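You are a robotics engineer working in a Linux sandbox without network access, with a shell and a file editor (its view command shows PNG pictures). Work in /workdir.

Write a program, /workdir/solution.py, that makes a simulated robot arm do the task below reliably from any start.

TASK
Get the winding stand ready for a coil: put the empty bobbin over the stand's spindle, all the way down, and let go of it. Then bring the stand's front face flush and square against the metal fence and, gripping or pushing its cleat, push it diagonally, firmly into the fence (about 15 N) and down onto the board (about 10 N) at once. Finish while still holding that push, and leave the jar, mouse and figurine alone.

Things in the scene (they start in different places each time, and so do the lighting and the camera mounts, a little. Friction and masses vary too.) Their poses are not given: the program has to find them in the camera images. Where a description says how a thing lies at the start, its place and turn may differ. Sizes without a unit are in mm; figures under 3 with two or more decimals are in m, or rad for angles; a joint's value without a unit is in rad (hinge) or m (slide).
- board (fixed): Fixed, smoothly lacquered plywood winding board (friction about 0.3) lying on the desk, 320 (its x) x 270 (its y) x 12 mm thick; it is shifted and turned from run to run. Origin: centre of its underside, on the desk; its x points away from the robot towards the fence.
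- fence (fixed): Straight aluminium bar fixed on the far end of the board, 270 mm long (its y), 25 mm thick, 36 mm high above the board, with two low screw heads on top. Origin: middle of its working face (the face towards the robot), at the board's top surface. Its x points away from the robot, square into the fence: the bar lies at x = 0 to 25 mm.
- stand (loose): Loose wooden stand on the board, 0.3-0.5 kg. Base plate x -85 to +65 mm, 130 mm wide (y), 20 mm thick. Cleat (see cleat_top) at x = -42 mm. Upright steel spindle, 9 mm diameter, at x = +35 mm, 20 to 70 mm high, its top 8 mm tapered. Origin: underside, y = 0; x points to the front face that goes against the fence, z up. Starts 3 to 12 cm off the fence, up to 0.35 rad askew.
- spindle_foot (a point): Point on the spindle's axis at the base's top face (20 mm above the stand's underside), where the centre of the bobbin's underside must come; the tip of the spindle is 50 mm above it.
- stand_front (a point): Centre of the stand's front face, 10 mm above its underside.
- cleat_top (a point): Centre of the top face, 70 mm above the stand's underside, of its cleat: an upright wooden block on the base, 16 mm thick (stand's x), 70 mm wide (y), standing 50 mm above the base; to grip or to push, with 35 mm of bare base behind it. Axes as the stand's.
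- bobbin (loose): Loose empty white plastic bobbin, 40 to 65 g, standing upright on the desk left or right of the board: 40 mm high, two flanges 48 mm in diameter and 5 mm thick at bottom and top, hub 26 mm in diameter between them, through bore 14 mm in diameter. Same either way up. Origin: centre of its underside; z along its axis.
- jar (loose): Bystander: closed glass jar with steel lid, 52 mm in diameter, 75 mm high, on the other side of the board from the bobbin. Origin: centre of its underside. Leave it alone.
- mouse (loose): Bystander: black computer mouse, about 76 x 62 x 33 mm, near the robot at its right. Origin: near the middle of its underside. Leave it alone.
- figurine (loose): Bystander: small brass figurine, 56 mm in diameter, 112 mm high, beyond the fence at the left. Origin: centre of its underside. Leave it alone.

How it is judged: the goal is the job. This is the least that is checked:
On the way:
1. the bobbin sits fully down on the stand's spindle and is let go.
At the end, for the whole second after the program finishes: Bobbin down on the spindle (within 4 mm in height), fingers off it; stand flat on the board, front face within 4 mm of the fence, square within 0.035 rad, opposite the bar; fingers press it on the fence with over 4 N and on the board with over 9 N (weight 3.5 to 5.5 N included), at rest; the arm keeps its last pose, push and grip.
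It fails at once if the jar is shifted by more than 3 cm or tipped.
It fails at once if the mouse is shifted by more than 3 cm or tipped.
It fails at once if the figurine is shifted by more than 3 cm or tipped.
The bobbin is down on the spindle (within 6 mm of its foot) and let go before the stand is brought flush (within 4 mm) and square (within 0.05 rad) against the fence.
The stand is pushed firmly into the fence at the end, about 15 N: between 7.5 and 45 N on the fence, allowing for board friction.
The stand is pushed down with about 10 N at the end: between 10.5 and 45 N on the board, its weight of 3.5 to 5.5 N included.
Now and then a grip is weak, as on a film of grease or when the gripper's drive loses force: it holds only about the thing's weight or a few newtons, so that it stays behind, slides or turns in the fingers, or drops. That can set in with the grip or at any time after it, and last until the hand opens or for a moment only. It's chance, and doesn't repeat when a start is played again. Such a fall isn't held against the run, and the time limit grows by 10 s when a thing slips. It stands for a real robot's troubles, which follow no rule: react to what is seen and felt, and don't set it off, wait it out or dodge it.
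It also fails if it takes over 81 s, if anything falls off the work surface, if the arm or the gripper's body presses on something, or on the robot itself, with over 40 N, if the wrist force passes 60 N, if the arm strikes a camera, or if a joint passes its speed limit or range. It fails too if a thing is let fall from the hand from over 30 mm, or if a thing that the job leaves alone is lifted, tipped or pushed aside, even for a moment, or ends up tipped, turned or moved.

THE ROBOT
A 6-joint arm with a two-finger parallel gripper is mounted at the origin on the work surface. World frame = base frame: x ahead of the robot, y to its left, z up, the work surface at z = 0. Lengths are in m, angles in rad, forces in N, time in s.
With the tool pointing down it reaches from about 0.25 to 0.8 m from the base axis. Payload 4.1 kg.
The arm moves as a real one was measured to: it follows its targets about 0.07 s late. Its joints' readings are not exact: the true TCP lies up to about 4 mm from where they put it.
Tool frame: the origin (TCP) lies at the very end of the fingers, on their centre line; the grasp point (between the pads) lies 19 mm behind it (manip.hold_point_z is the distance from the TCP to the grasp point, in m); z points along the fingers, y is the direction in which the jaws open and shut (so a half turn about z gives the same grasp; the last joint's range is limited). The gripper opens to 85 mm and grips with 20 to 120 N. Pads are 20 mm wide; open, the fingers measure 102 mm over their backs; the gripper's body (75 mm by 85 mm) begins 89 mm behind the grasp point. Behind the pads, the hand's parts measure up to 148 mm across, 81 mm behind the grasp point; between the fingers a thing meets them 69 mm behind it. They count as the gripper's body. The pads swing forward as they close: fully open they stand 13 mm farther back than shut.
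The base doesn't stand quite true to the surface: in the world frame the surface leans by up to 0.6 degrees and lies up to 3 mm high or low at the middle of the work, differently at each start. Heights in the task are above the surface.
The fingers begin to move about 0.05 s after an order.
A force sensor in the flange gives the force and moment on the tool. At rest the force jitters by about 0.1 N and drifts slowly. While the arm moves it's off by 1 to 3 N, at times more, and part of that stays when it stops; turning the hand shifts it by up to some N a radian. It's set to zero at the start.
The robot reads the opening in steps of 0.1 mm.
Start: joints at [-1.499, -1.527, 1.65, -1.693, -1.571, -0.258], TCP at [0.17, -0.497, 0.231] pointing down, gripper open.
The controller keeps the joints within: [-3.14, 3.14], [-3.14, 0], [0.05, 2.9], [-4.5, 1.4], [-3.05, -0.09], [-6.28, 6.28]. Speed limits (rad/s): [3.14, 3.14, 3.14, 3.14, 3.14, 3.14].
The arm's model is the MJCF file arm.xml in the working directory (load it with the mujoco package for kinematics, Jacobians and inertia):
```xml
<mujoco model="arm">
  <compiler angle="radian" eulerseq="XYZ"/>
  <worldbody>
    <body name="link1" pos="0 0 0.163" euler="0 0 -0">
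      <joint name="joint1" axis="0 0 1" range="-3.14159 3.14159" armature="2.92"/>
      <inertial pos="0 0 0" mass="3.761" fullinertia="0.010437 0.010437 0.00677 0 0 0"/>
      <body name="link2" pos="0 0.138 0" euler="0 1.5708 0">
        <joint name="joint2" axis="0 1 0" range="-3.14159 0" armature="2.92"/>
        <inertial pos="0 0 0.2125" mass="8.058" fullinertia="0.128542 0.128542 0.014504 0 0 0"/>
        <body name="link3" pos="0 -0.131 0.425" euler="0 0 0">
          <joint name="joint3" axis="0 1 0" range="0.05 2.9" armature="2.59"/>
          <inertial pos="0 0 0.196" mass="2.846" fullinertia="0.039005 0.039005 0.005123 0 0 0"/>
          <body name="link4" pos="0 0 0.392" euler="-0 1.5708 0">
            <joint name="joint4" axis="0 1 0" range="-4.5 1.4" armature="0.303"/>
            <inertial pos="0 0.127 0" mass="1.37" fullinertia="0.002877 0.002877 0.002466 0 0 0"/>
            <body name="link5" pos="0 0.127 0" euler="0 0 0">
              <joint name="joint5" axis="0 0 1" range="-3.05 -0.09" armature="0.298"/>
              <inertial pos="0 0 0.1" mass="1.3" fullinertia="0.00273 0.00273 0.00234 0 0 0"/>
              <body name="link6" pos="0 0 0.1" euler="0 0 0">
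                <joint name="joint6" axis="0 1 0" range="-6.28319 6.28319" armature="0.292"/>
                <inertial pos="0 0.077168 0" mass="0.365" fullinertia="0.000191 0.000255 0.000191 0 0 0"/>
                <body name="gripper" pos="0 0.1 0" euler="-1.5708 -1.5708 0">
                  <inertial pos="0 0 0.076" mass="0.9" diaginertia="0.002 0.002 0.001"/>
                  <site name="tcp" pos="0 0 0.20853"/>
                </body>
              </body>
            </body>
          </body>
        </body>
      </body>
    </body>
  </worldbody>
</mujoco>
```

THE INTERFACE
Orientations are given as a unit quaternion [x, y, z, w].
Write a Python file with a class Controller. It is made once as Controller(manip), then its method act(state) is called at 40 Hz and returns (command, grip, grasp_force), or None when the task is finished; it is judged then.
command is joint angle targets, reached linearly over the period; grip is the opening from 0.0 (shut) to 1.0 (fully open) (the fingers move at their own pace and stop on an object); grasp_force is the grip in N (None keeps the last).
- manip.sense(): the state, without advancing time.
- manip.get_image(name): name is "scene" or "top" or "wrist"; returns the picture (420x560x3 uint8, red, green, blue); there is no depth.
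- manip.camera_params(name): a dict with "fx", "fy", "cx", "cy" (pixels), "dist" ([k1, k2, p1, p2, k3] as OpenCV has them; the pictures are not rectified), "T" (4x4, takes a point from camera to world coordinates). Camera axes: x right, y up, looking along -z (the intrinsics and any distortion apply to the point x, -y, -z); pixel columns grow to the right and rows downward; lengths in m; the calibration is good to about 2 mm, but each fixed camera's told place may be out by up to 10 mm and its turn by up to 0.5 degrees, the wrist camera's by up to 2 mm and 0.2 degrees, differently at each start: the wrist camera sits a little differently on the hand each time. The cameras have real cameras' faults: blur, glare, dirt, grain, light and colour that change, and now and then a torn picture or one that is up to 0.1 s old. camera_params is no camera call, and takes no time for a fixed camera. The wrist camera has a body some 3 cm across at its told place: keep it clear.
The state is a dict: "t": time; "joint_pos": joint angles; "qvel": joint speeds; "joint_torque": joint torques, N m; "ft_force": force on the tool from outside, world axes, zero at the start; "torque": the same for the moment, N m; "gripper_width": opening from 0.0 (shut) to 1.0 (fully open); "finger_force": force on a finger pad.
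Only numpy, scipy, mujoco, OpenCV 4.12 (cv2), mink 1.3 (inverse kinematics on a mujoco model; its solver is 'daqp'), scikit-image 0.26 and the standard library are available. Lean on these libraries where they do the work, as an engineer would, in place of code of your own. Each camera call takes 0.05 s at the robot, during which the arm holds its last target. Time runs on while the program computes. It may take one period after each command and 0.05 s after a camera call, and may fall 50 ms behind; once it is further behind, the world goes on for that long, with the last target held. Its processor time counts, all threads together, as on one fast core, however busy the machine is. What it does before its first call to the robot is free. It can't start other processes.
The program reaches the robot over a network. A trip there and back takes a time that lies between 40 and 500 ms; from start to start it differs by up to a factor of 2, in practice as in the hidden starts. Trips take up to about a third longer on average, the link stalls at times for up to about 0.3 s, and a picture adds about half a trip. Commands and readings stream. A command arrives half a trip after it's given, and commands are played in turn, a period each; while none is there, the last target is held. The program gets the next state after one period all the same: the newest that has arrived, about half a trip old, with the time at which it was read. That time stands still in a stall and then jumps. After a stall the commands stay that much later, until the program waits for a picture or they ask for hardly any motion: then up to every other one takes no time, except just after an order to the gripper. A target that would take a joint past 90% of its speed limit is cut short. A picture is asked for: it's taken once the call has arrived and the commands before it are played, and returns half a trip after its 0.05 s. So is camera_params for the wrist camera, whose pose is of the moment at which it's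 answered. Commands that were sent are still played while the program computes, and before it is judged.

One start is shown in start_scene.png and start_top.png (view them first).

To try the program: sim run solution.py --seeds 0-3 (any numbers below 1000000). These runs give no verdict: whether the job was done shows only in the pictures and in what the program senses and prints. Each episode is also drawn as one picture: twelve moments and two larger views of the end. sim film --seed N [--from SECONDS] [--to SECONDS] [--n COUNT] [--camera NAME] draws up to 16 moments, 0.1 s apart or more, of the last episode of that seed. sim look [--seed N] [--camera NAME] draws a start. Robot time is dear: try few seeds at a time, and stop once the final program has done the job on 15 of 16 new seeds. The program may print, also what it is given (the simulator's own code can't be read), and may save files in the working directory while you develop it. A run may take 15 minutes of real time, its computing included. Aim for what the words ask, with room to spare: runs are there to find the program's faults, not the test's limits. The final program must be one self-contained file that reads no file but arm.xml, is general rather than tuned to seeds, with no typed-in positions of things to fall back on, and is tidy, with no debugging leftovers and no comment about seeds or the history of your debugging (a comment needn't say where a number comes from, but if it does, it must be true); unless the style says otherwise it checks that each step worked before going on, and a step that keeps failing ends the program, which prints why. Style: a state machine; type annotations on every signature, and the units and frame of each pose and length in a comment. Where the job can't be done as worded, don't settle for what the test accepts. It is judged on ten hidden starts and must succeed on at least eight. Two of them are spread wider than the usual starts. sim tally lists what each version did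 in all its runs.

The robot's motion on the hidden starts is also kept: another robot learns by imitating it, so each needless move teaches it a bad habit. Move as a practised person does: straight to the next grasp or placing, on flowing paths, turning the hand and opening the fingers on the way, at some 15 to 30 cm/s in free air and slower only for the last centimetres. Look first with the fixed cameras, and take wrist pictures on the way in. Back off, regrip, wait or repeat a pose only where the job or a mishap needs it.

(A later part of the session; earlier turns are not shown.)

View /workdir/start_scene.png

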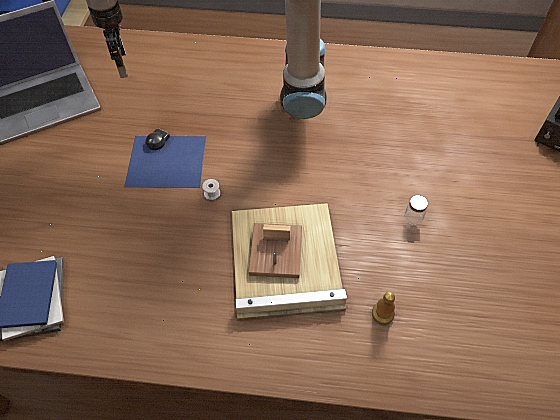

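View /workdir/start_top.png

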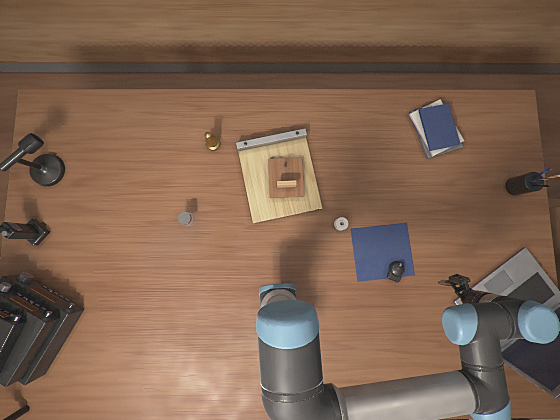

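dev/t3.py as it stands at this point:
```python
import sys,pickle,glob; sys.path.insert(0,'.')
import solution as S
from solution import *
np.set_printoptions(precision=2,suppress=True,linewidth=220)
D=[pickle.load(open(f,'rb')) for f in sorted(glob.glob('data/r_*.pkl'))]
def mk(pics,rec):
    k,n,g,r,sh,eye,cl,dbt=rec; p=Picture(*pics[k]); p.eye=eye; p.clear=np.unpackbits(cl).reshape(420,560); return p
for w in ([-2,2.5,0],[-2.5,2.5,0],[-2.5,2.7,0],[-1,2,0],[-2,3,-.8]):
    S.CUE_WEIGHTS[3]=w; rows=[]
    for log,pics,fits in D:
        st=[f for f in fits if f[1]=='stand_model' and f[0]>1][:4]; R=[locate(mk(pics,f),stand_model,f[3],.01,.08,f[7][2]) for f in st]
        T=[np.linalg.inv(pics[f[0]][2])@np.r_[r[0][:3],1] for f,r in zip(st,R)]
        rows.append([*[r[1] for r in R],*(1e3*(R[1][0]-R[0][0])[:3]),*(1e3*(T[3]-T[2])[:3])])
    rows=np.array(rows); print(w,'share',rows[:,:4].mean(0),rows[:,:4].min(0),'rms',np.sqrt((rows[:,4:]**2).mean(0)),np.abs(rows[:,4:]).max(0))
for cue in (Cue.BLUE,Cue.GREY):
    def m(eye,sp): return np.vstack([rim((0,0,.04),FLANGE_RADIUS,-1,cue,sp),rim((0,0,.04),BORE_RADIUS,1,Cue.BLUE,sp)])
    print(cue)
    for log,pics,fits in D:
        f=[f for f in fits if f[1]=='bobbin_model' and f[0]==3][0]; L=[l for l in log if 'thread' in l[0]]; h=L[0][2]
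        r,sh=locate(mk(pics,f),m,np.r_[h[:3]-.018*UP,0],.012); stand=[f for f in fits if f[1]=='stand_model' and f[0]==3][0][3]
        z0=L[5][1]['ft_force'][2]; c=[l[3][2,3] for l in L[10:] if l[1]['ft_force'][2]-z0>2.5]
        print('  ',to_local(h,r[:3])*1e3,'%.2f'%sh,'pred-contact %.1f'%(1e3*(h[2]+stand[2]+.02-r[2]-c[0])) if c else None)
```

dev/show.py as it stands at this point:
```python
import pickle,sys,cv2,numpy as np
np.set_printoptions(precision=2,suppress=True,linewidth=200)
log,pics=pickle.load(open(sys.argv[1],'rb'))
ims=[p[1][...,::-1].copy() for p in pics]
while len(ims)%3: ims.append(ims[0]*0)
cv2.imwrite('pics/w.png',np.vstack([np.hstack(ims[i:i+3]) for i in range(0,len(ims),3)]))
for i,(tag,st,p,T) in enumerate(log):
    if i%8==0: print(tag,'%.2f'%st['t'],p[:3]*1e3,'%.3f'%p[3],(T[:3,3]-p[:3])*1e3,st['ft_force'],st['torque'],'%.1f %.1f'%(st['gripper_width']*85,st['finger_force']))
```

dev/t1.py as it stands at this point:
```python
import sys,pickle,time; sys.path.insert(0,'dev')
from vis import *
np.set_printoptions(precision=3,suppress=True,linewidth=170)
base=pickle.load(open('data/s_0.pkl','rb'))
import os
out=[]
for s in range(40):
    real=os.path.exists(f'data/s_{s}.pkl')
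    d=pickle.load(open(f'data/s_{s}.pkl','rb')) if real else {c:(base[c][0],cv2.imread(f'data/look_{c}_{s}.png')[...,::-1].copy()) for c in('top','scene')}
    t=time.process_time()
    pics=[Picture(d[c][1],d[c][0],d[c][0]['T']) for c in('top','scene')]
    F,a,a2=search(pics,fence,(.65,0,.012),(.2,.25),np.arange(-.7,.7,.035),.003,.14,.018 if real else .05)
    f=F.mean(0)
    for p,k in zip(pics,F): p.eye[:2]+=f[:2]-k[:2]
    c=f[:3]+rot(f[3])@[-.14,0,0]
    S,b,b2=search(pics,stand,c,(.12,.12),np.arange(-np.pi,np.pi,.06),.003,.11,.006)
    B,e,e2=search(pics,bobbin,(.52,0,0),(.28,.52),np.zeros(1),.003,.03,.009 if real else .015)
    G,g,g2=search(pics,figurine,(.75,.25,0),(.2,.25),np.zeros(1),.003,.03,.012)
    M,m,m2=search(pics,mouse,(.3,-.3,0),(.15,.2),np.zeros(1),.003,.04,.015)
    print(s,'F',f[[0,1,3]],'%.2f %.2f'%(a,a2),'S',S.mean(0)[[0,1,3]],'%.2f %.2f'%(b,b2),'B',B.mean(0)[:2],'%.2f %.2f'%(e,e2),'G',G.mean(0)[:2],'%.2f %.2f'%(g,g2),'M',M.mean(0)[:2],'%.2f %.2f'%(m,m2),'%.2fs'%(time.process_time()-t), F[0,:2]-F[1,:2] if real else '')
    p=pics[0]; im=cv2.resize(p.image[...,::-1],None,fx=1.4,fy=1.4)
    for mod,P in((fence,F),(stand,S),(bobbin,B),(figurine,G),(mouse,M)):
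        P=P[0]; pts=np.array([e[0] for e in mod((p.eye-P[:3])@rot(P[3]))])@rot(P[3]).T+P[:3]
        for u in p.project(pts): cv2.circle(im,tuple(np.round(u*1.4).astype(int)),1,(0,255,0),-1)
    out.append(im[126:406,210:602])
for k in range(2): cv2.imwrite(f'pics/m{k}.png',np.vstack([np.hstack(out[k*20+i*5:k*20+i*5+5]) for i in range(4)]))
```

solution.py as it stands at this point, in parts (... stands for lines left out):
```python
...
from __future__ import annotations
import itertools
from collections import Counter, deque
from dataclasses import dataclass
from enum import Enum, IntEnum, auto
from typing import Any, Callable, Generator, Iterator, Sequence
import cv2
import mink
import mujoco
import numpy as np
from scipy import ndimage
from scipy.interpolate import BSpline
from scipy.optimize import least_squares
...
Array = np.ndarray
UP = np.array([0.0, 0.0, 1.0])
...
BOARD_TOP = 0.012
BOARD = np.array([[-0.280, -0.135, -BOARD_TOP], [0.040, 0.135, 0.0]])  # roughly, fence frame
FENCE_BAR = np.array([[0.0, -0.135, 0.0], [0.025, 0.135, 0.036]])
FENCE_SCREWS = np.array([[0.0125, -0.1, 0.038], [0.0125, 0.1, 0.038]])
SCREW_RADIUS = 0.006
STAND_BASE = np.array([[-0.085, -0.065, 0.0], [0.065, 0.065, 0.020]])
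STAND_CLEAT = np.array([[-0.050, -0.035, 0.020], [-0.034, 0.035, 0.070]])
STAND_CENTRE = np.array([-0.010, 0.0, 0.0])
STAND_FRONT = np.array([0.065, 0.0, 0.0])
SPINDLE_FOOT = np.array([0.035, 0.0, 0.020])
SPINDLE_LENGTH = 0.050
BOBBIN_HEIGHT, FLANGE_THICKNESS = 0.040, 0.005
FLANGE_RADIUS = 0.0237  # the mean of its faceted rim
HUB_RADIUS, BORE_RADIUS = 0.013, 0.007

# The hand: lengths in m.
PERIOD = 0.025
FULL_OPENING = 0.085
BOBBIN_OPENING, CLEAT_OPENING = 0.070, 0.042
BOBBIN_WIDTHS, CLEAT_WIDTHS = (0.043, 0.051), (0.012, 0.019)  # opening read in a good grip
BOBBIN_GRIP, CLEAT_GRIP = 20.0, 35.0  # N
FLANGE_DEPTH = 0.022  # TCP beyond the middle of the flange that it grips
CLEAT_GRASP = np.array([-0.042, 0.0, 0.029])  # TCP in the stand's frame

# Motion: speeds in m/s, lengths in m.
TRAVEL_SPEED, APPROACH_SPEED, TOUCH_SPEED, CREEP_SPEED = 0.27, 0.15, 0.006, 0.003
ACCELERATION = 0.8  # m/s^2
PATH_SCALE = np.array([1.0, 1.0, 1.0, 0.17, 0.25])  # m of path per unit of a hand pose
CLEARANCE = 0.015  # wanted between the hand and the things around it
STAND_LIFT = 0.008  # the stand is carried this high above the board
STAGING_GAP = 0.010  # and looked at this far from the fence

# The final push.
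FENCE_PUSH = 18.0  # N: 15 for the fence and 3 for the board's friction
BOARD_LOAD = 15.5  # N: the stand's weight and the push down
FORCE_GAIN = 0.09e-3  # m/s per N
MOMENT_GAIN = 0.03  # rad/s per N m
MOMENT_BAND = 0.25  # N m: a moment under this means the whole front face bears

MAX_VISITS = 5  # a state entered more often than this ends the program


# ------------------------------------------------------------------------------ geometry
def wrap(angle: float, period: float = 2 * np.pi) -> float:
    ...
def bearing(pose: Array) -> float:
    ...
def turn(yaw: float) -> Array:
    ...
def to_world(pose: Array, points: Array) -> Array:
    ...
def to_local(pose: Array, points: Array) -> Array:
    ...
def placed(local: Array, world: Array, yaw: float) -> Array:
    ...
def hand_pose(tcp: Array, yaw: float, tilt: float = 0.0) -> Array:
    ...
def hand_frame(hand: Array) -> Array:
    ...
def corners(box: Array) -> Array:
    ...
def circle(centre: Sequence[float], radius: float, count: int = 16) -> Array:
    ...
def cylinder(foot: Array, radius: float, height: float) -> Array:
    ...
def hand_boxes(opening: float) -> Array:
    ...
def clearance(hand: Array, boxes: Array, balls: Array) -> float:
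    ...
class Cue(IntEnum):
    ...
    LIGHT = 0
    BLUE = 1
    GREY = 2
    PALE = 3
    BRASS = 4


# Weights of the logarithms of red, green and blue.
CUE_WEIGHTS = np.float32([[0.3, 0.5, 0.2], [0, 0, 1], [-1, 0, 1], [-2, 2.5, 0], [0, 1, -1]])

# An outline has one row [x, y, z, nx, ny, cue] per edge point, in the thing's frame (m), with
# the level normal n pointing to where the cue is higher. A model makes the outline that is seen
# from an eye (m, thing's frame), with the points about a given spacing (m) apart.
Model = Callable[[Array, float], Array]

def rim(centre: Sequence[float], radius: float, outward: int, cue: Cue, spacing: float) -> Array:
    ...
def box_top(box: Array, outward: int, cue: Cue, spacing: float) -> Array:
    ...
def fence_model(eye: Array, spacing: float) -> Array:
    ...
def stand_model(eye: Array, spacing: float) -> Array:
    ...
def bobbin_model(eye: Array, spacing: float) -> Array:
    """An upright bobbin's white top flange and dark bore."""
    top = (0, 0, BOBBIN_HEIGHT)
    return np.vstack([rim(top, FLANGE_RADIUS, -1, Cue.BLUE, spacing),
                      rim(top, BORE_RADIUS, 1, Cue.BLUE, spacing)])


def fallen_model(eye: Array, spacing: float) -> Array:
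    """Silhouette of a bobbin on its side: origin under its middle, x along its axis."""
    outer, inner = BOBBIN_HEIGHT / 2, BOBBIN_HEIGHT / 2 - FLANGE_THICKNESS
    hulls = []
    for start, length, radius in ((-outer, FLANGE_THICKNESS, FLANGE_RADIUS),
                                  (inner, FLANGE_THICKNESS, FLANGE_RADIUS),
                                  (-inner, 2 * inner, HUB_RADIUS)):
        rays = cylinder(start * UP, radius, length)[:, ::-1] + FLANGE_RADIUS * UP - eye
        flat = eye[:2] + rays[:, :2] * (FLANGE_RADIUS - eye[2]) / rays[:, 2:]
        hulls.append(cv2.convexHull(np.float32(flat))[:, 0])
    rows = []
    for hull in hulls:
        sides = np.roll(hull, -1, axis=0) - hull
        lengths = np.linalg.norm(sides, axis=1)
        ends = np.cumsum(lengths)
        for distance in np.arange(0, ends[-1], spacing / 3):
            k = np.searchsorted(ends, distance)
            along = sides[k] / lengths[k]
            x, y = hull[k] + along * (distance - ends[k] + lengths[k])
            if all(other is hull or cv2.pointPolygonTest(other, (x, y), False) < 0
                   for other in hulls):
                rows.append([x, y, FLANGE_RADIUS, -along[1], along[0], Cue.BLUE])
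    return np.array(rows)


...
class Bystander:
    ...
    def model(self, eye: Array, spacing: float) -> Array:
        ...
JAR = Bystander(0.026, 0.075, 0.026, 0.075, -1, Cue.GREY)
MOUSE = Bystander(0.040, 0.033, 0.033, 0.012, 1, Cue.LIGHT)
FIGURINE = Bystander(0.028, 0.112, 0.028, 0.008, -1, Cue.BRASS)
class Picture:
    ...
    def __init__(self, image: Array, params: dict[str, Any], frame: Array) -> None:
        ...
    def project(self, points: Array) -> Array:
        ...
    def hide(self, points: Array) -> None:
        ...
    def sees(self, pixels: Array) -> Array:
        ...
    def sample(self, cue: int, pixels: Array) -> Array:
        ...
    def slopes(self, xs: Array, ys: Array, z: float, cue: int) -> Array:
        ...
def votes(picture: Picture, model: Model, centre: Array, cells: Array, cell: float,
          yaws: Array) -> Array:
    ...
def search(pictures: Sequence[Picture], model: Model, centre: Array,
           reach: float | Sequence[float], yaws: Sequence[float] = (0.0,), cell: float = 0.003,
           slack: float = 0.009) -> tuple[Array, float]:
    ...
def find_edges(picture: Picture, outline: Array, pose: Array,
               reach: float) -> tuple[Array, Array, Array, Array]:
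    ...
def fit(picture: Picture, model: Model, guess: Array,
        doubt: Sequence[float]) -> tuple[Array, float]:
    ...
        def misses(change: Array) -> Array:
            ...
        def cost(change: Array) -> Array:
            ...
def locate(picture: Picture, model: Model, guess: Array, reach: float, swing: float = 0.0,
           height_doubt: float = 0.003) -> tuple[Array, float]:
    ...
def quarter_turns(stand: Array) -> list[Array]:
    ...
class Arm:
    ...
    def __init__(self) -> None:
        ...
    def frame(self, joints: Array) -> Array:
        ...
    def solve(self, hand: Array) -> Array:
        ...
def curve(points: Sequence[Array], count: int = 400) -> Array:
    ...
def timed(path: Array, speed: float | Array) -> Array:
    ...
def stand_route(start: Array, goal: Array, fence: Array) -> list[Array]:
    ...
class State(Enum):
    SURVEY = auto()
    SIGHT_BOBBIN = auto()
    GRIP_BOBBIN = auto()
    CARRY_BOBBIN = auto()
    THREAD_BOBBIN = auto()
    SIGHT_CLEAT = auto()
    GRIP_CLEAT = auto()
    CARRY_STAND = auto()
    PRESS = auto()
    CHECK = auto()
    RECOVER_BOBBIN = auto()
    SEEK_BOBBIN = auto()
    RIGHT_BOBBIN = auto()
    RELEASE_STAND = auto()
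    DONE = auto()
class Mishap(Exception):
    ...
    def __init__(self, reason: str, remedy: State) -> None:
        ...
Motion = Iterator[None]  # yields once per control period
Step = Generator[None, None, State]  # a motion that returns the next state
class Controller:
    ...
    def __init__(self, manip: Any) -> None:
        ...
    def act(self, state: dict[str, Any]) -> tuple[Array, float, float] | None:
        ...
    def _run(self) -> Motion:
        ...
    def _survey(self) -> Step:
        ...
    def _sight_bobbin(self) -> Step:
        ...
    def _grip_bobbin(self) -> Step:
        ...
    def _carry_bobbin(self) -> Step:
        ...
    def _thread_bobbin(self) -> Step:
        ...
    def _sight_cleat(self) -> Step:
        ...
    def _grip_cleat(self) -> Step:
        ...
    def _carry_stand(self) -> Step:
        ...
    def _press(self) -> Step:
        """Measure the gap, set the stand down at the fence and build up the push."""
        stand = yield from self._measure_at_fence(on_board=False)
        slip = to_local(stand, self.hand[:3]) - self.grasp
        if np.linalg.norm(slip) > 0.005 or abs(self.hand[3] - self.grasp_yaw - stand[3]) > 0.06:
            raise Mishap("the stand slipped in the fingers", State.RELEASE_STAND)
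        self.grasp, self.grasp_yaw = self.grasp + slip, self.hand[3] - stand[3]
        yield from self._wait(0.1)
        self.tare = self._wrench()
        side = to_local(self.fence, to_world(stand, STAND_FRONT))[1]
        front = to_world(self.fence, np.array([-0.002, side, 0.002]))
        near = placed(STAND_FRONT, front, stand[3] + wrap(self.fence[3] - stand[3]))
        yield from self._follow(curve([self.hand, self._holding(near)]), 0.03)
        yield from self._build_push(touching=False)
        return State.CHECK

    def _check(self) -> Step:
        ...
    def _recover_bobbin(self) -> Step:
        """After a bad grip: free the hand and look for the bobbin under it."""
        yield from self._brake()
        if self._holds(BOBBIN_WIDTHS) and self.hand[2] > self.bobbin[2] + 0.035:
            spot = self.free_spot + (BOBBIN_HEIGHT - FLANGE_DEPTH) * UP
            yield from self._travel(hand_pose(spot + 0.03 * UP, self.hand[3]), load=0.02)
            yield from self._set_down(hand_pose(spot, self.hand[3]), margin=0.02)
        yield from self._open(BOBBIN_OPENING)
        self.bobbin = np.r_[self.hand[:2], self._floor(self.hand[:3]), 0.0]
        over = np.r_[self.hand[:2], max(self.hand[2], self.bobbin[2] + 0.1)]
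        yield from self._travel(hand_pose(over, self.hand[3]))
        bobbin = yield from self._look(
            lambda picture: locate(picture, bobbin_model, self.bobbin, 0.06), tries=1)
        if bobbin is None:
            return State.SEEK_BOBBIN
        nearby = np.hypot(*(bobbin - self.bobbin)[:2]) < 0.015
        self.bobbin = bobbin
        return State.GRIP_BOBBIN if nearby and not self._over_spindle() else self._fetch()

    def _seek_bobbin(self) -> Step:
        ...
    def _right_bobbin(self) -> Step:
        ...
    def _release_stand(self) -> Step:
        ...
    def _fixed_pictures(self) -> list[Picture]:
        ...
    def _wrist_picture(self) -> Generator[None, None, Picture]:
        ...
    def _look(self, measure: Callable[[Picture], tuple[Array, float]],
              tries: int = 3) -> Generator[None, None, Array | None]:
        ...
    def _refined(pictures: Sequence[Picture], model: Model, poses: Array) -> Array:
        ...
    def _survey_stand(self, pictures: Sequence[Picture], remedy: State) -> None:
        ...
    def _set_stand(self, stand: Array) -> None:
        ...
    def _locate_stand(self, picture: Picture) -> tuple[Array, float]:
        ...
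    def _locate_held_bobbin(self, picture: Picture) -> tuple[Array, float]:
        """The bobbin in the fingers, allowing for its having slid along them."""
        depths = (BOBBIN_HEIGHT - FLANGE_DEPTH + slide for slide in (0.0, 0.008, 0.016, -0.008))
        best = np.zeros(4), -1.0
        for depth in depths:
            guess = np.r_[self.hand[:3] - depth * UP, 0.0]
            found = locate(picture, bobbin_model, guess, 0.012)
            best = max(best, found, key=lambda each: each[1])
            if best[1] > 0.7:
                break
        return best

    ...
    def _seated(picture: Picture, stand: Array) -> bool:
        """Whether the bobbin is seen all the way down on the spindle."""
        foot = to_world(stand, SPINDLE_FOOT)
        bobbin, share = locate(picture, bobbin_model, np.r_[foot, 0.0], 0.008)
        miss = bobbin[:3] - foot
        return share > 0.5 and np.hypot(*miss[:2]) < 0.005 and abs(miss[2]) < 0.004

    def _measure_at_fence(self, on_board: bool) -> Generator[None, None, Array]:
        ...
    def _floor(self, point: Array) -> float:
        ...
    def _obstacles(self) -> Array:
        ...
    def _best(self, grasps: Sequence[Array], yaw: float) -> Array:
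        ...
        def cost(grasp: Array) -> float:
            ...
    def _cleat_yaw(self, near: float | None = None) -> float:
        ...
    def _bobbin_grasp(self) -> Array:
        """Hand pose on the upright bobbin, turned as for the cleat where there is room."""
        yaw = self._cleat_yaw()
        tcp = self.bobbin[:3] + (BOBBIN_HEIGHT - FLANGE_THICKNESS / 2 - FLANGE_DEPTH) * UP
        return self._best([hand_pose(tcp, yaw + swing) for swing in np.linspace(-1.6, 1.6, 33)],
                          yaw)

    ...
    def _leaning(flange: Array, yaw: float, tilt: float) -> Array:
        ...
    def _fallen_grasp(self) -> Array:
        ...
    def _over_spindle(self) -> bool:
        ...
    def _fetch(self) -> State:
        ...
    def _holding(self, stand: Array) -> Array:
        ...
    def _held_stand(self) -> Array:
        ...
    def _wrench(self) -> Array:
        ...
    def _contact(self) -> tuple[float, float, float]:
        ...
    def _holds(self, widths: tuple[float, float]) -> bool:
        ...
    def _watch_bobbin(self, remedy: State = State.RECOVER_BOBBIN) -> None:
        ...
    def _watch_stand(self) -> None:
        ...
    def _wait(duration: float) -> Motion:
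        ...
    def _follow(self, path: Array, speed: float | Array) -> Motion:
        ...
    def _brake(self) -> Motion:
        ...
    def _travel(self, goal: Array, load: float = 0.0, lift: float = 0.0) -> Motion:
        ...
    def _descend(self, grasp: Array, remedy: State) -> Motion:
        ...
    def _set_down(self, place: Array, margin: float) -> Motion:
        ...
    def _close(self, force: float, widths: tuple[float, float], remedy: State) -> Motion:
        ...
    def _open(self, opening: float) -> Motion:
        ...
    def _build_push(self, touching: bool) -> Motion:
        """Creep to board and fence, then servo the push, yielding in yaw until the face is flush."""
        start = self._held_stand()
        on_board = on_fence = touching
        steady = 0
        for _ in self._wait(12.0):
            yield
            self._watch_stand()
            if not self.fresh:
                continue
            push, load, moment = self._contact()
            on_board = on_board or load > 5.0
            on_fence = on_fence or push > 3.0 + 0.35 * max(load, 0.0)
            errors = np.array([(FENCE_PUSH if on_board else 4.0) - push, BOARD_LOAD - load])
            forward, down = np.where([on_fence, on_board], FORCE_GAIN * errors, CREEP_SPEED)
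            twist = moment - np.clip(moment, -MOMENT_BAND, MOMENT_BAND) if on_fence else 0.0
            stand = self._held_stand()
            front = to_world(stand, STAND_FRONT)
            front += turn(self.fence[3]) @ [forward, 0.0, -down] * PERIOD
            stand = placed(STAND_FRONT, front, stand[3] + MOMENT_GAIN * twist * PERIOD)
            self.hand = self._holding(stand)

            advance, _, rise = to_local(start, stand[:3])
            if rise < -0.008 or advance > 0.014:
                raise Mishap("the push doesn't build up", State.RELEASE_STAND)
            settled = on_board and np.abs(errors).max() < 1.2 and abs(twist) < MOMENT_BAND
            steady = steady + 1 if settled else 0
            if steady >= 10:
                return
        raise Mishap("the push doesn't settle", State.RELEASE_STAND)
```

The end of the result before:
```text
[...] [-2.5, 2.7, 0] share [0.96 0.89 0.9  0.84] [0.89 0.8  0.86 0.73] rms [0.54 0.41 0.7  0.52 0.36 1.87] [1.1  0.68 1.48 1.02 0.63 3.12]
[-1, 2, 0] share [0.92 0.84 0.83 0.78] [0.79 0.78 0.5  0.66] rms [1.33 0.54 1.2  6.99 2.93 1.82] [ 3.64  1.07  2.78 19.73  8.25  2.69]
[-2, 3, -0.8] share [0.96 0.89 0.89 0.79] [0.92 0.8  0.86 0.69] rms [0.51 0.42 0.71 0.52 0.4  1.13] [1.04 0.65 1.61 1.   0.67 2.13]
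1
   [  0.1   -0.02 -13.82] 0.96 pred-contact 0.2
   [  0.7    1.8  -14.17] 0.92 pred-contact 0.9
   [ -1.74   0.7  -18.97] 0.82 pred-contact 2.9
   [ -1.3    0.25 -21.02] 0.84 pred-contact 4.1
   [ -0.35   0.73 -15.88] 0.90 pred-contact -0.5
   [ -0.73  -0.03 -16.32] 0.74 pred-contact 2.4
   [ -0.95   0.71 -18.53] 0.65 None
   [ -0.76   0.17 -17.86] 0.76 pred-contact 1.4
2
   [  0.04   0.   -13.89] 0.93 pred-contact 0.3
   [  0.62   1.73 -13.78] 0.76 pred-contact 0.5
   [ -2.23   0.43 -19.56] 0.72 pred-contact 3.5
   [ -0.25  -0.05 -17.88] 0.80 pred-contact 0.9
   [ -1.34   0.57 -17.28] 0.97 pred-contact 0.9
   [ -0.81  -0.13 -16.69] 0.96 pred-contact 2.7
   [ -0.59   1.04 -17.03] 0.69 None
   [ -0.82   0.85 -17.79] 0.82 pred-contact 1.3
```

```bash
cd /workdir; cat > dev/t4.py <<'E'
exec(open('dev/t3.py').read().split('for w in')[0])
out=[]
for w in ([0,0,1],[-1,0,1],[-1,0,1.3],[-1.5,0,2]):
  S.CUE_WEIGHTS[4]=w
  def m(eye,sp): return np.vstack([rim((0,0,.04),FLANGE_RADIUS,-1,4,sp),rim((0,0,.04),BORE_RADIUS,1,Cue.BLUE,sp)])
  print(w); row=[]
  for log,pics,fits in D:
        f=[f for f in fits if f[1]=='bobbin_model' and f[0]==3][0]; L=[l for l in log if 'thread' in l[0]]; h=L[0][2]; p=mk(pics,f)
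        r,sh=locate(p,m,np.r_[h[:3]-.0155*UP,0],.012,0,.002); stand=[f for f in fits if f[1]=='stand_model' and f[0]==3][0][3]
        z0=L[5][1]['ft_force'][2]; c=[l[3][2,3] for l in L[10:] if l[1]['ft_force'][2]-z0>2.5]
        print('  ',to_local(h,r[:3])*1e3,'%.2f'%sh,'pred-contact %.1f'%(1e3*(h[2]+stand[2]+.02-r[2]-c[0])) if c else None)
        v=cv2.resize(pics[3][0][200:330,195:325,::-1],None,fx=3.7,fy=3.7,interpolation=cv2.INTER_CUBIC)
        for u in p.project(to_world(r,m(0,.008)[:,:3])): cv2.circle(v,tuple(((u-[195,200]+.5)*3.7).astype(int)),1,(0,255,0),-1)
        row.append(v)
  if w[2]==1.3: cv2.imwrite('pics/w.png',np.vstack([np.hstack(row[:4]),np.hstack(row[4:8])]))
E
python dev/t4.py
```

View /workdir/pics/w.png

```text
[0, 0, 1]
   [  0.12  -0.03 -13.77] 0.96 pred-contact 0.2
   [  0.75   1.81 -14.05] 0.89 pred-contact 0.8
   [ -1.42   0.75 -18.18] 0.82 pred-contact 2.1
   [ -0.74   0.23 -19.44] 0.77 pred-contact 2.5
   [ -0.09   0.65 -15.33] 0.91 pred-contact -1.1
   [ -0.58  -0.07 -15.86] 0.75 pred-contact 1.9
   [  8.65  -1.79 -16.  ] 0.44 None
   [ -0.51   0.05 -17.26] 0.76 pred-contact 0.8
[-1, 0, 1]
   [  0.07   0.   -13.82] 0.93 pred-contact 0.2
   [  0.64   1.73 -13.75] 0.76 pred-contact 0.5
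   [ -1.28   0.36 -17.82] 0.72 pred-contact 1.7
   [  0.22  -0.11 -16.96] 0.80 pred-contact 0.0
   [ -1.07   0.55 -16.73] 0.97 pred-contact 0.3
   [ -0.54  -0.16 -16.13] 0.96 pred-contact 2.2
   [ -0.15   0.99 -16.24] 0.69 None
   [ -0.3    0.77 -16.83] 0.82 pred-contact 0.4
[-1, 0, 1.3]
   [  0.06  -0.01 -13.89] 1.00 pred-contact 0.3
   [  0.67   1.78 -13.84] 0.94 pred-contact 0.6
   [ -1.62   0.53 -18.57] 0.92 pred-contact 2.5
   [ -0.5    0.12 -18.5 ] 0.97 pred-contact 1.5
   [ -0.88   0.61 -16.51] 0.96 pred-contact 0.1
   [ -0.94   0.01 -16.92] 0.86 pred-contact 3.0
   [ -0.79   1.01 -17.82] 0.94 None
   [ -0.58   0.52 -17.24] 0.89 pred-contact 0.8
[-1.5, 0, 2]
   [  0.05  -0.   -13.92] 1.00 pred-contact 0.3
   [  0.68   1.79 -13.85] 0.97 pred-contact 0.6
   [ -1.68   0.55 -18.69] 0.93 pred-contact 2.6
   [ -0.6    0.13 -18.7 ] 0.97 pred-contact 1.7
   [ -0.84   0.62 -16.46] 0.97 pred-contact 0.1
   [ -1.1    0.02 -17.47] 0.82 pred-contact 3.5
   [ -0.84   1.   -18.06] 0.93 None
   [ -0.62   0.5  -17.3 ] 0.88 pred-contact 0.9
```

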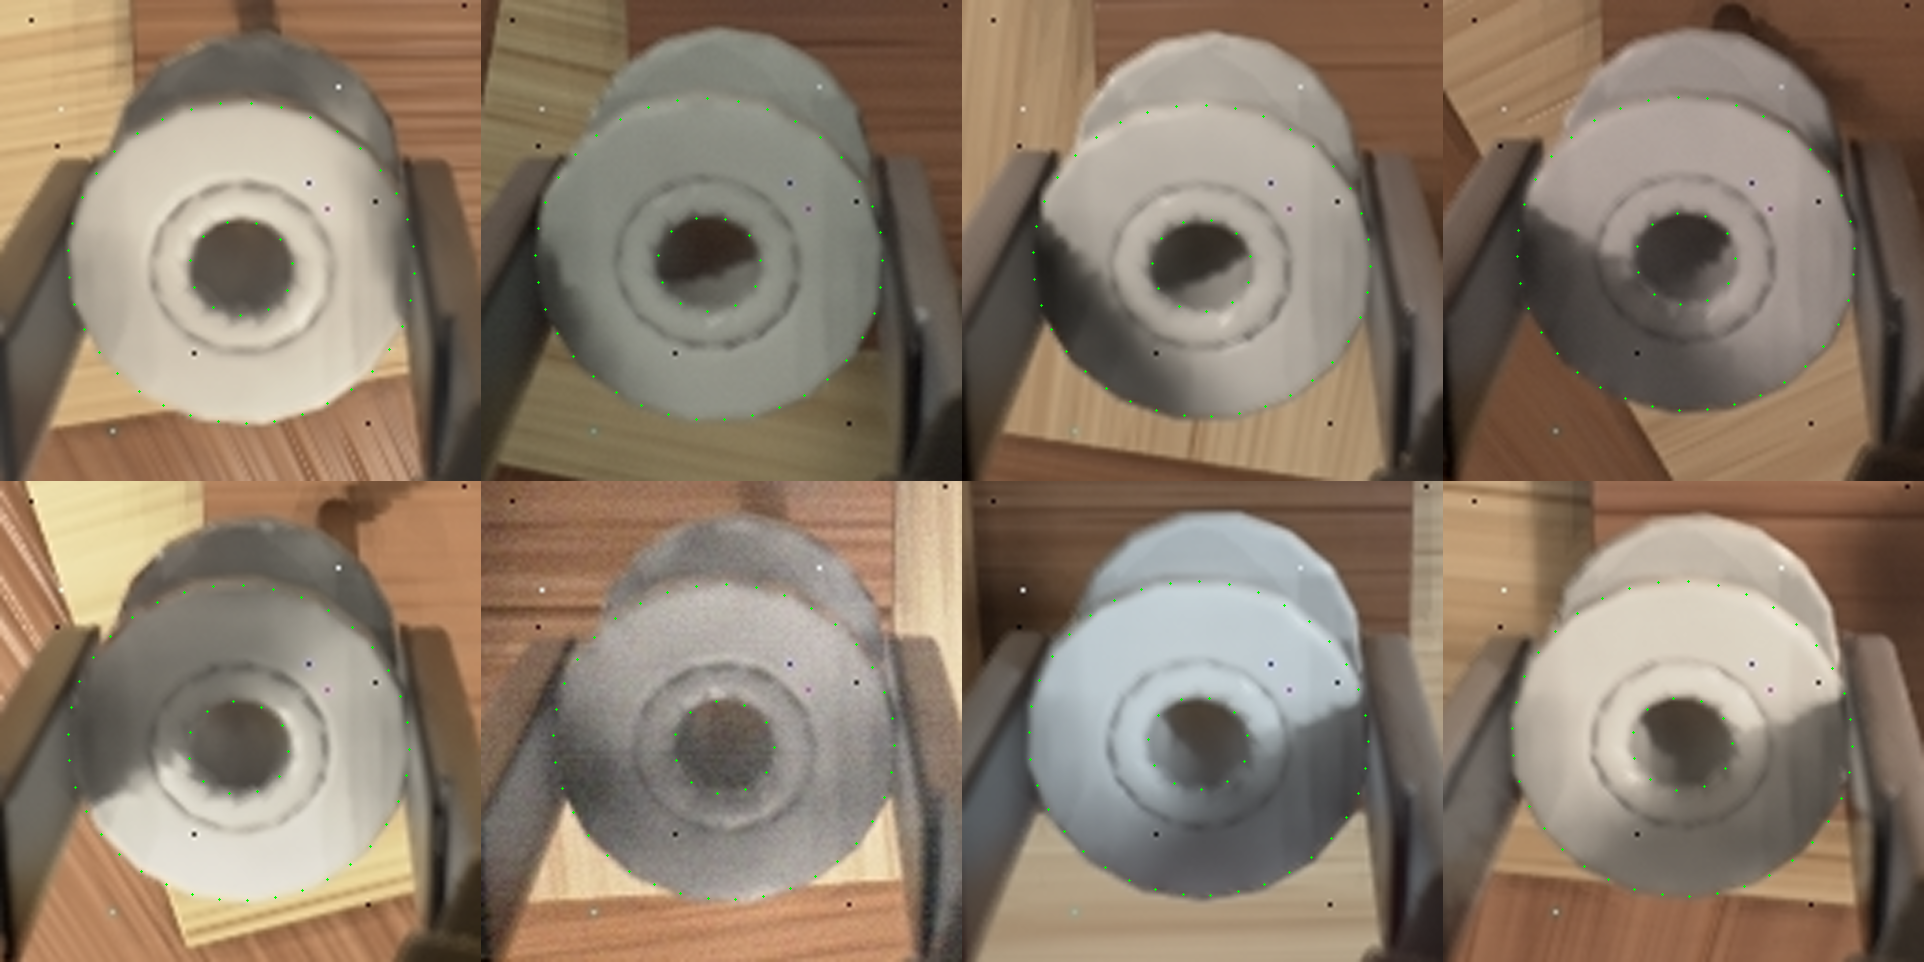

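```bash
cd /workdir; python - <<'E'
s=open('solution.py').read()
def R(a,b):
    global s
    assert s.count(a)==1,(a,s.count(a)); s=s.replace(a,b)
R("    BRASS = 4\n","    BRASS = 4\n    WHITE = 5\n")
R("CUE_WEIGHTS = np.float32([[0.3, 0.5, 0.2], [0, 0, 1], [-1, 0, 1], [-2, 2.5, 0], [0, 1, -1]])",
"CUE_WEIGHTS = np.float32([[0.3, 0.5, 0.2], [0, 0, 1], [-1, 0, 1], [-2.5, 2.7, 0], [0, 1, -1],\n                          [-1, 0, 1.3]])")
R('''def fallen_model(''','''def held_model(eye: Array, spacing: float) -> Array:
    """A bobbin in the hand's shadow, over wood, with the near rim of its bottom flange."""
    top = (0, 0, BOBBIN_HEIGHT)
    bottom = rim((0, 0, 0), FLANGE_RADIUS, -1, Cue.WHITE, spacing)
    near = -bottom[:, 3:5] @ eye[:2] > 0.7 * np.hypot(*eye[:2])
    return np.vstack([rim(top, FLANGE_RADIUS, -1, Cue.WHITE, spacing),
                      rim(top, BORE_RADIUS, 1, Cue.BLUE, spacing), bottom[near]])


def fallen_model(''')
R("FLANGE_DEPTH = 0.022  # TCP beyond the middle of the flange that it grips","BOBBIN_GRASP = 0.0155  # TCP above the bobbin's underside: the pads' middles on its top flange")
R("(BOBBIN_HEIGHT - FLANGE_DEPTH) * UP","BOBBIN_GRASP * UP")
R("(BOBBIN_HEIGHT - FLANGE_THICKNESS / 2 - FLANGE_DEPTH) * UP","BOBBIN_GRASP * UP")
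R('''        depths = (BOBBIN_HEIGHT - FLANGE_DEPTH + slide for slide in (0.0, 0.008, 0.016, -0.008))
        best = np.zeros(4), -1.0
        for depth in depths:
            guess = np.r_[self.hand[:3] - depth * UP, 0.0]
            found = locate(picture, bobbin_model, guess, 0.012)
            best = max(best, found, key=lambda each: each[1])
            if best[1] > 0.7:
                break
        return best
''','''        found = []
        for slide in (0.0, 0.006, 0.012, 0.018, -0.006):
            guess = np.r_[self.hand[:3] - (BOBBIN_GRASP + slide) * UP, 0.0]
            found.append(locate(picture, held_model, guess, 0.012, height_doubt=0.0015))
            if found[-1][1] > 0.8:
                break
        return max(found, key=lambda each: each[1])
''')
R("abs(miss[2]) < 0.004","miss[2] < 0.004")
R("np.array([-0.002, side, 0.002])","np.array([-0.0025, side, 0.002])")
R("FORCE_GAIN = 0.09e-3  # m/s per N\n","FORCE_GAIN = 1e-3 * np.array([[0.14, -0.07], [-0.07, 0.14]])  # m/s per N, [forward, down]\n")
R('''            on_fence = on_fence or push > 3.0 + 0.35 * max(load, 0.0)
            errors = np.array([(FENCE_PUSH if on_board else 4.0) - push, BOARD_LOAD - load])
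            forward, down = np.where([on_fence, on_board], FORCE_GAIN * errors, CREEP_SPEED)
''','''            on_fence = on_fence or (on_board and push > 3.0 + 0.35 * load)
            errors = np.array([FENCE_PUSH - push, BOARD_LOAD - load])
            if on_fence:
                forward, down = FORCE_GAIN @ errors
            elif on_board:
                forward, down = CREEP_SPEED, FORCE_GAIN[1].sum() * errors[1]
            else:
                forward, down = 0.0, CREEP_SPEED
''')
R("settled = on_board and np.abs(errors).max() < 1.2","settled = np.abs(errors).max() < 1.5")
R('''        """Creep to board and fence, then servo the push, yielding in yaw until the face is flush."""''','''        """Creep down, slide to the fence and servo the push, yielding in yaw until flush.

        The board is loaded first, so that friction on the fence doesn't carry that load.
        """''')
open('solution.py','w').write(s)
E
cat > dev/t4.py <<'E'
exec(open('dev/t3.py').read().split('for w in')[0])
for log,pics,fits in D:
        f=[f for f in fits if f[1] in('bobbin_model','held_model') and f[0]==3][0]; L=[l for l in log if 'thread' in l[0]]; h=L[0][2]; p=mk(pics,f)
        r,sh=locate(p,held_model,np.r_[h[:3]-.0155*UP,0],.012,0,.0015); stand=[f for f in fits if f[1]=='stand_model' and f[0]==3][0][3]
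        z0=L[5][1]['ft_force'][2]; c=[l[3][2,3] for l in L[10:] if l[1]['ft_force'][2]-z0>2.5]
        print('  ',to_local(h,r[:3])*1e3,'%.2f'%sh,'pred-contact %.1f'%(1e3*(h[2]+stand[2]+.02-r[2]-c[0])) if c else None)
E
python dev/t4.py
cat > dev/t5.py <<'E'
import sys,pickle,os; sys.path.insert(0,'.')
import solution as S
from solution import *
np.set_printoptions(precision=3,suppress=True,linewidth=170)
base=pickle.load(open('data/s_0.pkl','rb')); rows=[]
for s in range(40):
    real=os.path.exists(f'data/s_{s}.pkl')
    d=pickle.load(open(f'data/s_{s}.pkl','rb')) if real else {c:(base[c][0],cv2.imread(f'data/look_{c}_{s}.png')[...,::-1].copy()) for c in('top','scene')}
    pics=[Picture(d[c][1],d[c][0],d[c][0]['T']) for c in('top','scene')]
    F,a=search(pics,fence_model,np.array([.62,0,.012]),(.22,.28),np.arange(-.8,.8,.04),slack=.02 if real else .05); F=Controller._refined(pics,fence_model,F); f=F.mean(0)
    for p,k in zip(pics,F): p.eye+=f[:3]-k[:3]
    P,b=search(pics,stand_model,to_world(f,np.array([-.14,0,0])),.12,np.arange(-np.pi,np.pi+.1,.06),slack=.006); P2=Controller._refined(pics,stand_model,P)
    alt=max(search(pics,stand_model,q[:3],.03,q[3]+np.linspace(-.2,.2,7),slack=.006)[1] for q in quarter_turns(P2.mean(0))[1:])
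    B,e=search(pics,bobbin_model,np.array([.5,0,0]),(.3,.56)); js=-np.sign(to_local(f,B.mean(0)[:3])[1]); o=[]
    for t,r in ((JAR,to_world(f,np.array([-.14,.36*js,0]))),(FIGURINE,np.array([.75,.28,0])),(MOUSE,np.array([.28,-.33,0]))):
        q,m=search(pics,t.model,r*[1,1,0],.2,slack=.012); o.append((q.mean(0)[:2],m))
    st=P2.mean(0); gap=-to_local(f,to_world(st,corners(STAND_BASE)))[:,0].max()
    print(s,'%.2f | %.2f %.2f | %.2f |'%(a,b,alt,e),st[[0,1,3]],(P2[0]-P2[1])[[0,1,3]],'gap %.3f'%gap,*['%s %.2f'%x for x in o])
E
python dev/t5.py
```

```text
   [ -0.02   0.05 -14.08] 1.00 pred-contact 0.5
   [  0.61   1.84 -14.  ] 0.96 pred-contact 0.7
   [ -0.91   0.54 -17.24] 0.91 pred-contact 1.2
   [ -0.17   0.13 -17.79] 0.97 pred-contact 0.8
   [ -1.03   0.58 -16.7 ] 0.93 pred-contact 0.3
   [ -0.75   0.06 -16.41] 0.87 pred-contact 2.4
   [ -0.1   0.8 -16.5] 0.92 None
   [ -0.84   0.63 -17.61] 0.90 pred-contact 1.2
0 0.93 | 0.88 0.56 | 0.95 | [ 0.538 -0.038  1.235] [ 0.003  0.    -0.012] gap 0.085 [0.556 0.319] 0.89 [0.689 0.325] 0.78 [ 0.231 -0.383] 0.64
1 0.90 | 0.88 0.55 | 0.84 | [ 0.49   0.009 -2.642] [ 0.005  0.005 -0.021] gap 0.068 [ 0.432 -0.285] 0.63 [0.717 0.313] 0.66 [ 0.279 -0.37 ] 0.67
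2 0.90 | 0.67 0.55 | 0.91 | [ 0.528  0.124 -0.402] [ 0.007  0.001 -0.029] gap 0.066 [0.473 0.354] 0.89 [0.732 0.276] 0.71 [ 0.286 -0.341] 0.65
3 0.94 | 0.84 0.48 | 0.84 | [0.547 0.008 1.779] [ 0.002  0.007 -0.032] gap 0.054 [ 0.486 -0.303] 0.89 [0.741 0.276] 0.84 [ 0.328 -0.435] 0.74
4 0.93 | 0.89 0.57 | 0.77 | [ 0.499 -0.104  2.634] [ 0.004  0.007 -0.038] gap 0.066 [ 0.566 -0.331] 0.81 [0.7   0.243] 0.80 [ 0.349 -0.357] 0.73
5 0.93 | 0.83 0.56 | 0.95 | [0.52  0.011 2.558] [ 0.004 -0.004  0.005] gap 0.046 [0.495 0.361] 0.84 [0.748 0.3  ] 0.81 [ 0.232 -0.356] 0.63
6 0.87 | 0.69 0.45 | 0.95 | [ 0.477 -0.063 -1.706] [ 0.001  0.    -0.003] gap 0.112 [0.471 0.377] 0.79 [0.748 0.286] 0.53 [ 0.27  -0.433] 0.70
7 0.92 | 0.71 0.49 | 0.79 | [ 0.521  0.    -0.181] [ 0.01   0.002 -0.075] gap 0.051 [ 0.509 -0.271] 0.91 [0.724 0.274] 0.85 [ 0.256 -0.417] 0.72
8 0.94 | 0.75 0.51 | 0.97 | [0.582 0.046 0.251] [ 0.     0.005 -0.042] gap 0.064 [ 0.472 -0.33 ] 0.64 [0.717 0.312] 0.82 [ 0.244 -0.373] 0.76
9 0.87 | 0.80 0.52 | 0.90 | [0.529 0.047 1.821] [ 0.003 -0.003  0.005] gap 0.034 [0.385 0.367] 0.79 [0.735 0.28 ] 0.62 [ 0.273 -0.387] 0.62
10 0.92 | 0.84 0.55 | 0.81 | [ 0.538 -0.023  1.165] [ 0.009  0.001 -0.078] gap 0.005 [ 0.461 -0.277] 0.87 [0.681 0.277] 0.78 [ 0.289 -0.408] 0.68
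11 0.91 | 0.81 0.57 | 0.95 | [ 0.443 -0.143 -1.213] [ 0.005 -0.003  0.012] gap 0.046 [ 0.48  -0.359] 0.62 [0.732 0.258] 0.50 [ 0.217 -0.417] 0.70
12 0.94 | 0.87 0.62 | 0.95 | [0.432 0.03  1.602] [ 0.002 -0.003  0.018] gap 0.086 [0.466 0.316] 0.92 [0.777 0.28 ] 0.69 [ 0.324 -0.329] 0.66
13 0.87 | 0.45 0.40 | 0.94 | [ 0.443  0.17  -0.068] [-0.001  0.002  0.002] gap 0.055 [0.483 0.349] 0.74 [0.742 0.297] 0.55 [ 0.267 -0.347] 0.70
14 0.87 | 0.79 0.51 | 0.85 | [ 0.44  -0.109  1.222] [ 0.003  0.007 -0.021] gap 0.068 [ 0.47  -0.322] 0.61 [0.702 0.295] 0.70 [ 0.313 -0.389] 0.72
15 0.93 | 0.70 0.55 | 0.83 | [ 0.552  0.044 -0.125] [ 0.01   0.002 -0.052] gap 0.086 [ 0.473 -0.293] 0.64 [0.754 0.301] 0.83 [ 0.318 -0.408] 0.66
16 0.88 | 0.84 0.49 | 0.96 | [ 0.541 -0.     3.068] [ 0.004  0.002 -0.022] gap 0.049 [0.464 0.342] 0.81 [0.722 0.289] 0.62 [ 0.279 -0.366] 0.63
17 0.95 | 0.83 0.57 | 0.75 | [0.505 0.01  0.05 ] [ 0.002  0.006 -0.061] gap 0.041 [ 0.538 -0.361] 0.88 [0.711 0.262] 0.84 [ 0.298 -0.396] 0.51
18 0.94 | 0.68 0.45 | 0.89 | [0.483 0.133 1.519] [ 0.001 -0.002 -0.004] gap 0.093 [ 0.509 -0.311] 0.90 [0.665 0.261] 0.68 [ 0.273 -0.384] 0.76
19 0.94 | 0.91 0.59 | 0.96 | [ 0.524 -0.025  0.884] [ 0.003  0.001 -0.013] gap 0.040 [ 0.434 -0.333] 0.60 [0.684 0.309] 0.80 [ 0.25  -0.362] 0.80
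20 0.93 | 0.80 0.58 | 0.96 | [ 0.516 -0.088  1.541] [ 0.002  0.007 -0.053] gap 0.062 [0.436 0.286] 0.88 [0.681 0.289] 0.80 [ 0.297 -0.414] 0.76
21 0.88 | 0.58 0.44 | 0.94 | [0.497 0.093 1.248] [0.007 0.006 0.116] gap 0.041 [0.583 0.283] 0.89 [0.679 0.282] 0.59 [ 0.301 -0.386] 0.66
22 0.92 | 0.86 0.59 | 0.97 | [ 0.528  0.027 -0.324] [-0.    -0.002  0.019] gap 0.045 [ 0.517 -0.332] 0.94 [0.692 0.316] 0.83 [ 0.289 -0.395] 0.73
23 0.94 | 0.85 0.57 | 0.96 | [0.563 0.095 1.547] [-0.002 -0.003 -0.005] gap 0.048 [0.466 0.345] 0.90 [0.742 0.288] 0.85 [ 0.289 -0.381] 0.67
24 0.94 | 0.87 0.53 | 0.93 | [ 0.476 -0.122  1.63 ] [ 0.002  0.004 -0.031] gap 0.033 [0.539 0.259] 0.92 [0.693 0.255] 0.78 [ 0.277 -0.404] 0.67
25 0.79 | 0.60 0.46 | 0.62 | [ 0.523 -0.183 -1.278] [ 0.007 -0.007  0.086] gap 0.030 [ 0.554 -0.343] 0.83 [0.729 0.261] 0.59 [ 0.237 -0.332] 0.68
26 0.93 | 0.83 0.52 | 0.93 | [ 0.445 -0.159 -2.725] [-0.001  0.002 -0.008] gap 0.067 [ 0.517 -0.305] 0.89 [0.714 0.315] 0.81 [ 0.318 -0.353] 0.76
27 0.91 | 0.84 0.60 | 0.89 | [ 0.609 -0.03   0.092] [ 0.002 -0.001 -0.007] gap 0.044 [0.571 0.366] 0.91 [0.766 0.303] 0.87 [ 0.28 -0.44] 0.72
28 0.94 | 0.87 0.55 | 0.95 | [0.46  0.154 2.408] [ 0.006  0.001 -0.032] gap 0.031 [0.564 0.289] 0.91 [0.771 0.309] 0.79 [ 0.294 -0.449] 0.65
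29 0.89 | 0.58 0.44 | 0.96 | [ 0.475 -0.066  1.266] [ 0.008 -0.006  0.026] gap 0.065 [ 0.53  -0.338] 0.90 [0.777 0.334] 0.64 [ 0.237 -0.426] 0.73
30 0.96 | 0.93 0.59 | 0.97 | [ 0.555 -0.067  2.932] [ 0.001 -0.001  0.006] gap 0.042 [0.571 0.294] 0.92 [0.687 0.304] 0.82 [ 0.312 -0.384] 0.70
31 0.87 | 0.45 0.42 | 0.90 | [ 0.483 -0.056 -0.074] [0.001 0.    0.003] gap 0.068 [ 0.437 -0.328] 0.49 [0.783 0.316] 0.61 [ 0.24  -0.348] 0.76
32 0.94 | 0.88 0.56 | 0.96 | [ 0.459 -0.022 -1.135] [ 0.003  0.003 -0.022] gap 0.079 [ 0.435 -0.278] 0.67 [0.756 0.309] 0.63 [ 0.319 -0.44 ] 0.66
33 0.92 | 0.88 0.59 | 0.94 | [0.542 0.001 1.694] [-0.001  0.006 -0.045] gap 0.098 [ 0.546 -0.383] 0.88 [0.744 0.25 ] 0.73 [ 0.253 -0.347] 0.69
34 0.91 | 0.78 0.49 | 0.84 | [0.436 0.006 1.811] [ 0.009  0.006 -0.051] gap 0.076 [ 0.526 -0.311] 0.85 [0.681 0.225] 0.75 [ 0.259 -0.405] 0.69
35 0.93 | 0.80 0.45 | 0.96 | [0.547 0.111 2.988] [ 0.002  0.003 -0.021] gap 0.058 [ 0.557 -0.374] 0.86 [0.66  0.336] 0.80 [ 0.252 -0.431] 0.70
36 0.93 | 0.81 0.55 | 0.96 | [ 0.531  0.047 -1.414] [ 0.001  0.004 -0.053] gap 0.038 [0.495 0.318] 0.93 [0.753 0.322] 0.64 [ 0.289 -0.407] 0.69
37 0.94 | 0.88 0.57 | 0.92 | [ 0.493 -0.1   -1.25 ] [ 0.001 -0.     0.019] gap 0.031 [0.448 0.268] 0.90 [0.722 0.303] 0.79 [ 0.31  -0.361] 0.67
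38 0.88 | 0.82 0.55 | 0.79 | [ 0.539 -0.119 -3.034] [-0.     0.009 -0.048] gap 0.067 [ 0.453 -0.342] 0.64 [0.766 0.268] 0.72 [ 0.27  -0.369] 0.68
39 0.90 | 0.76 0.53 | 0.90 | [0.559 0.103 1.509] [ 0.005  0.002 -0.05 ] gap 0.030 [ 0.46  -0.298] 0.66 [0.762 0.318] 0.83 [ 0.247 -0.386] 0.68
```

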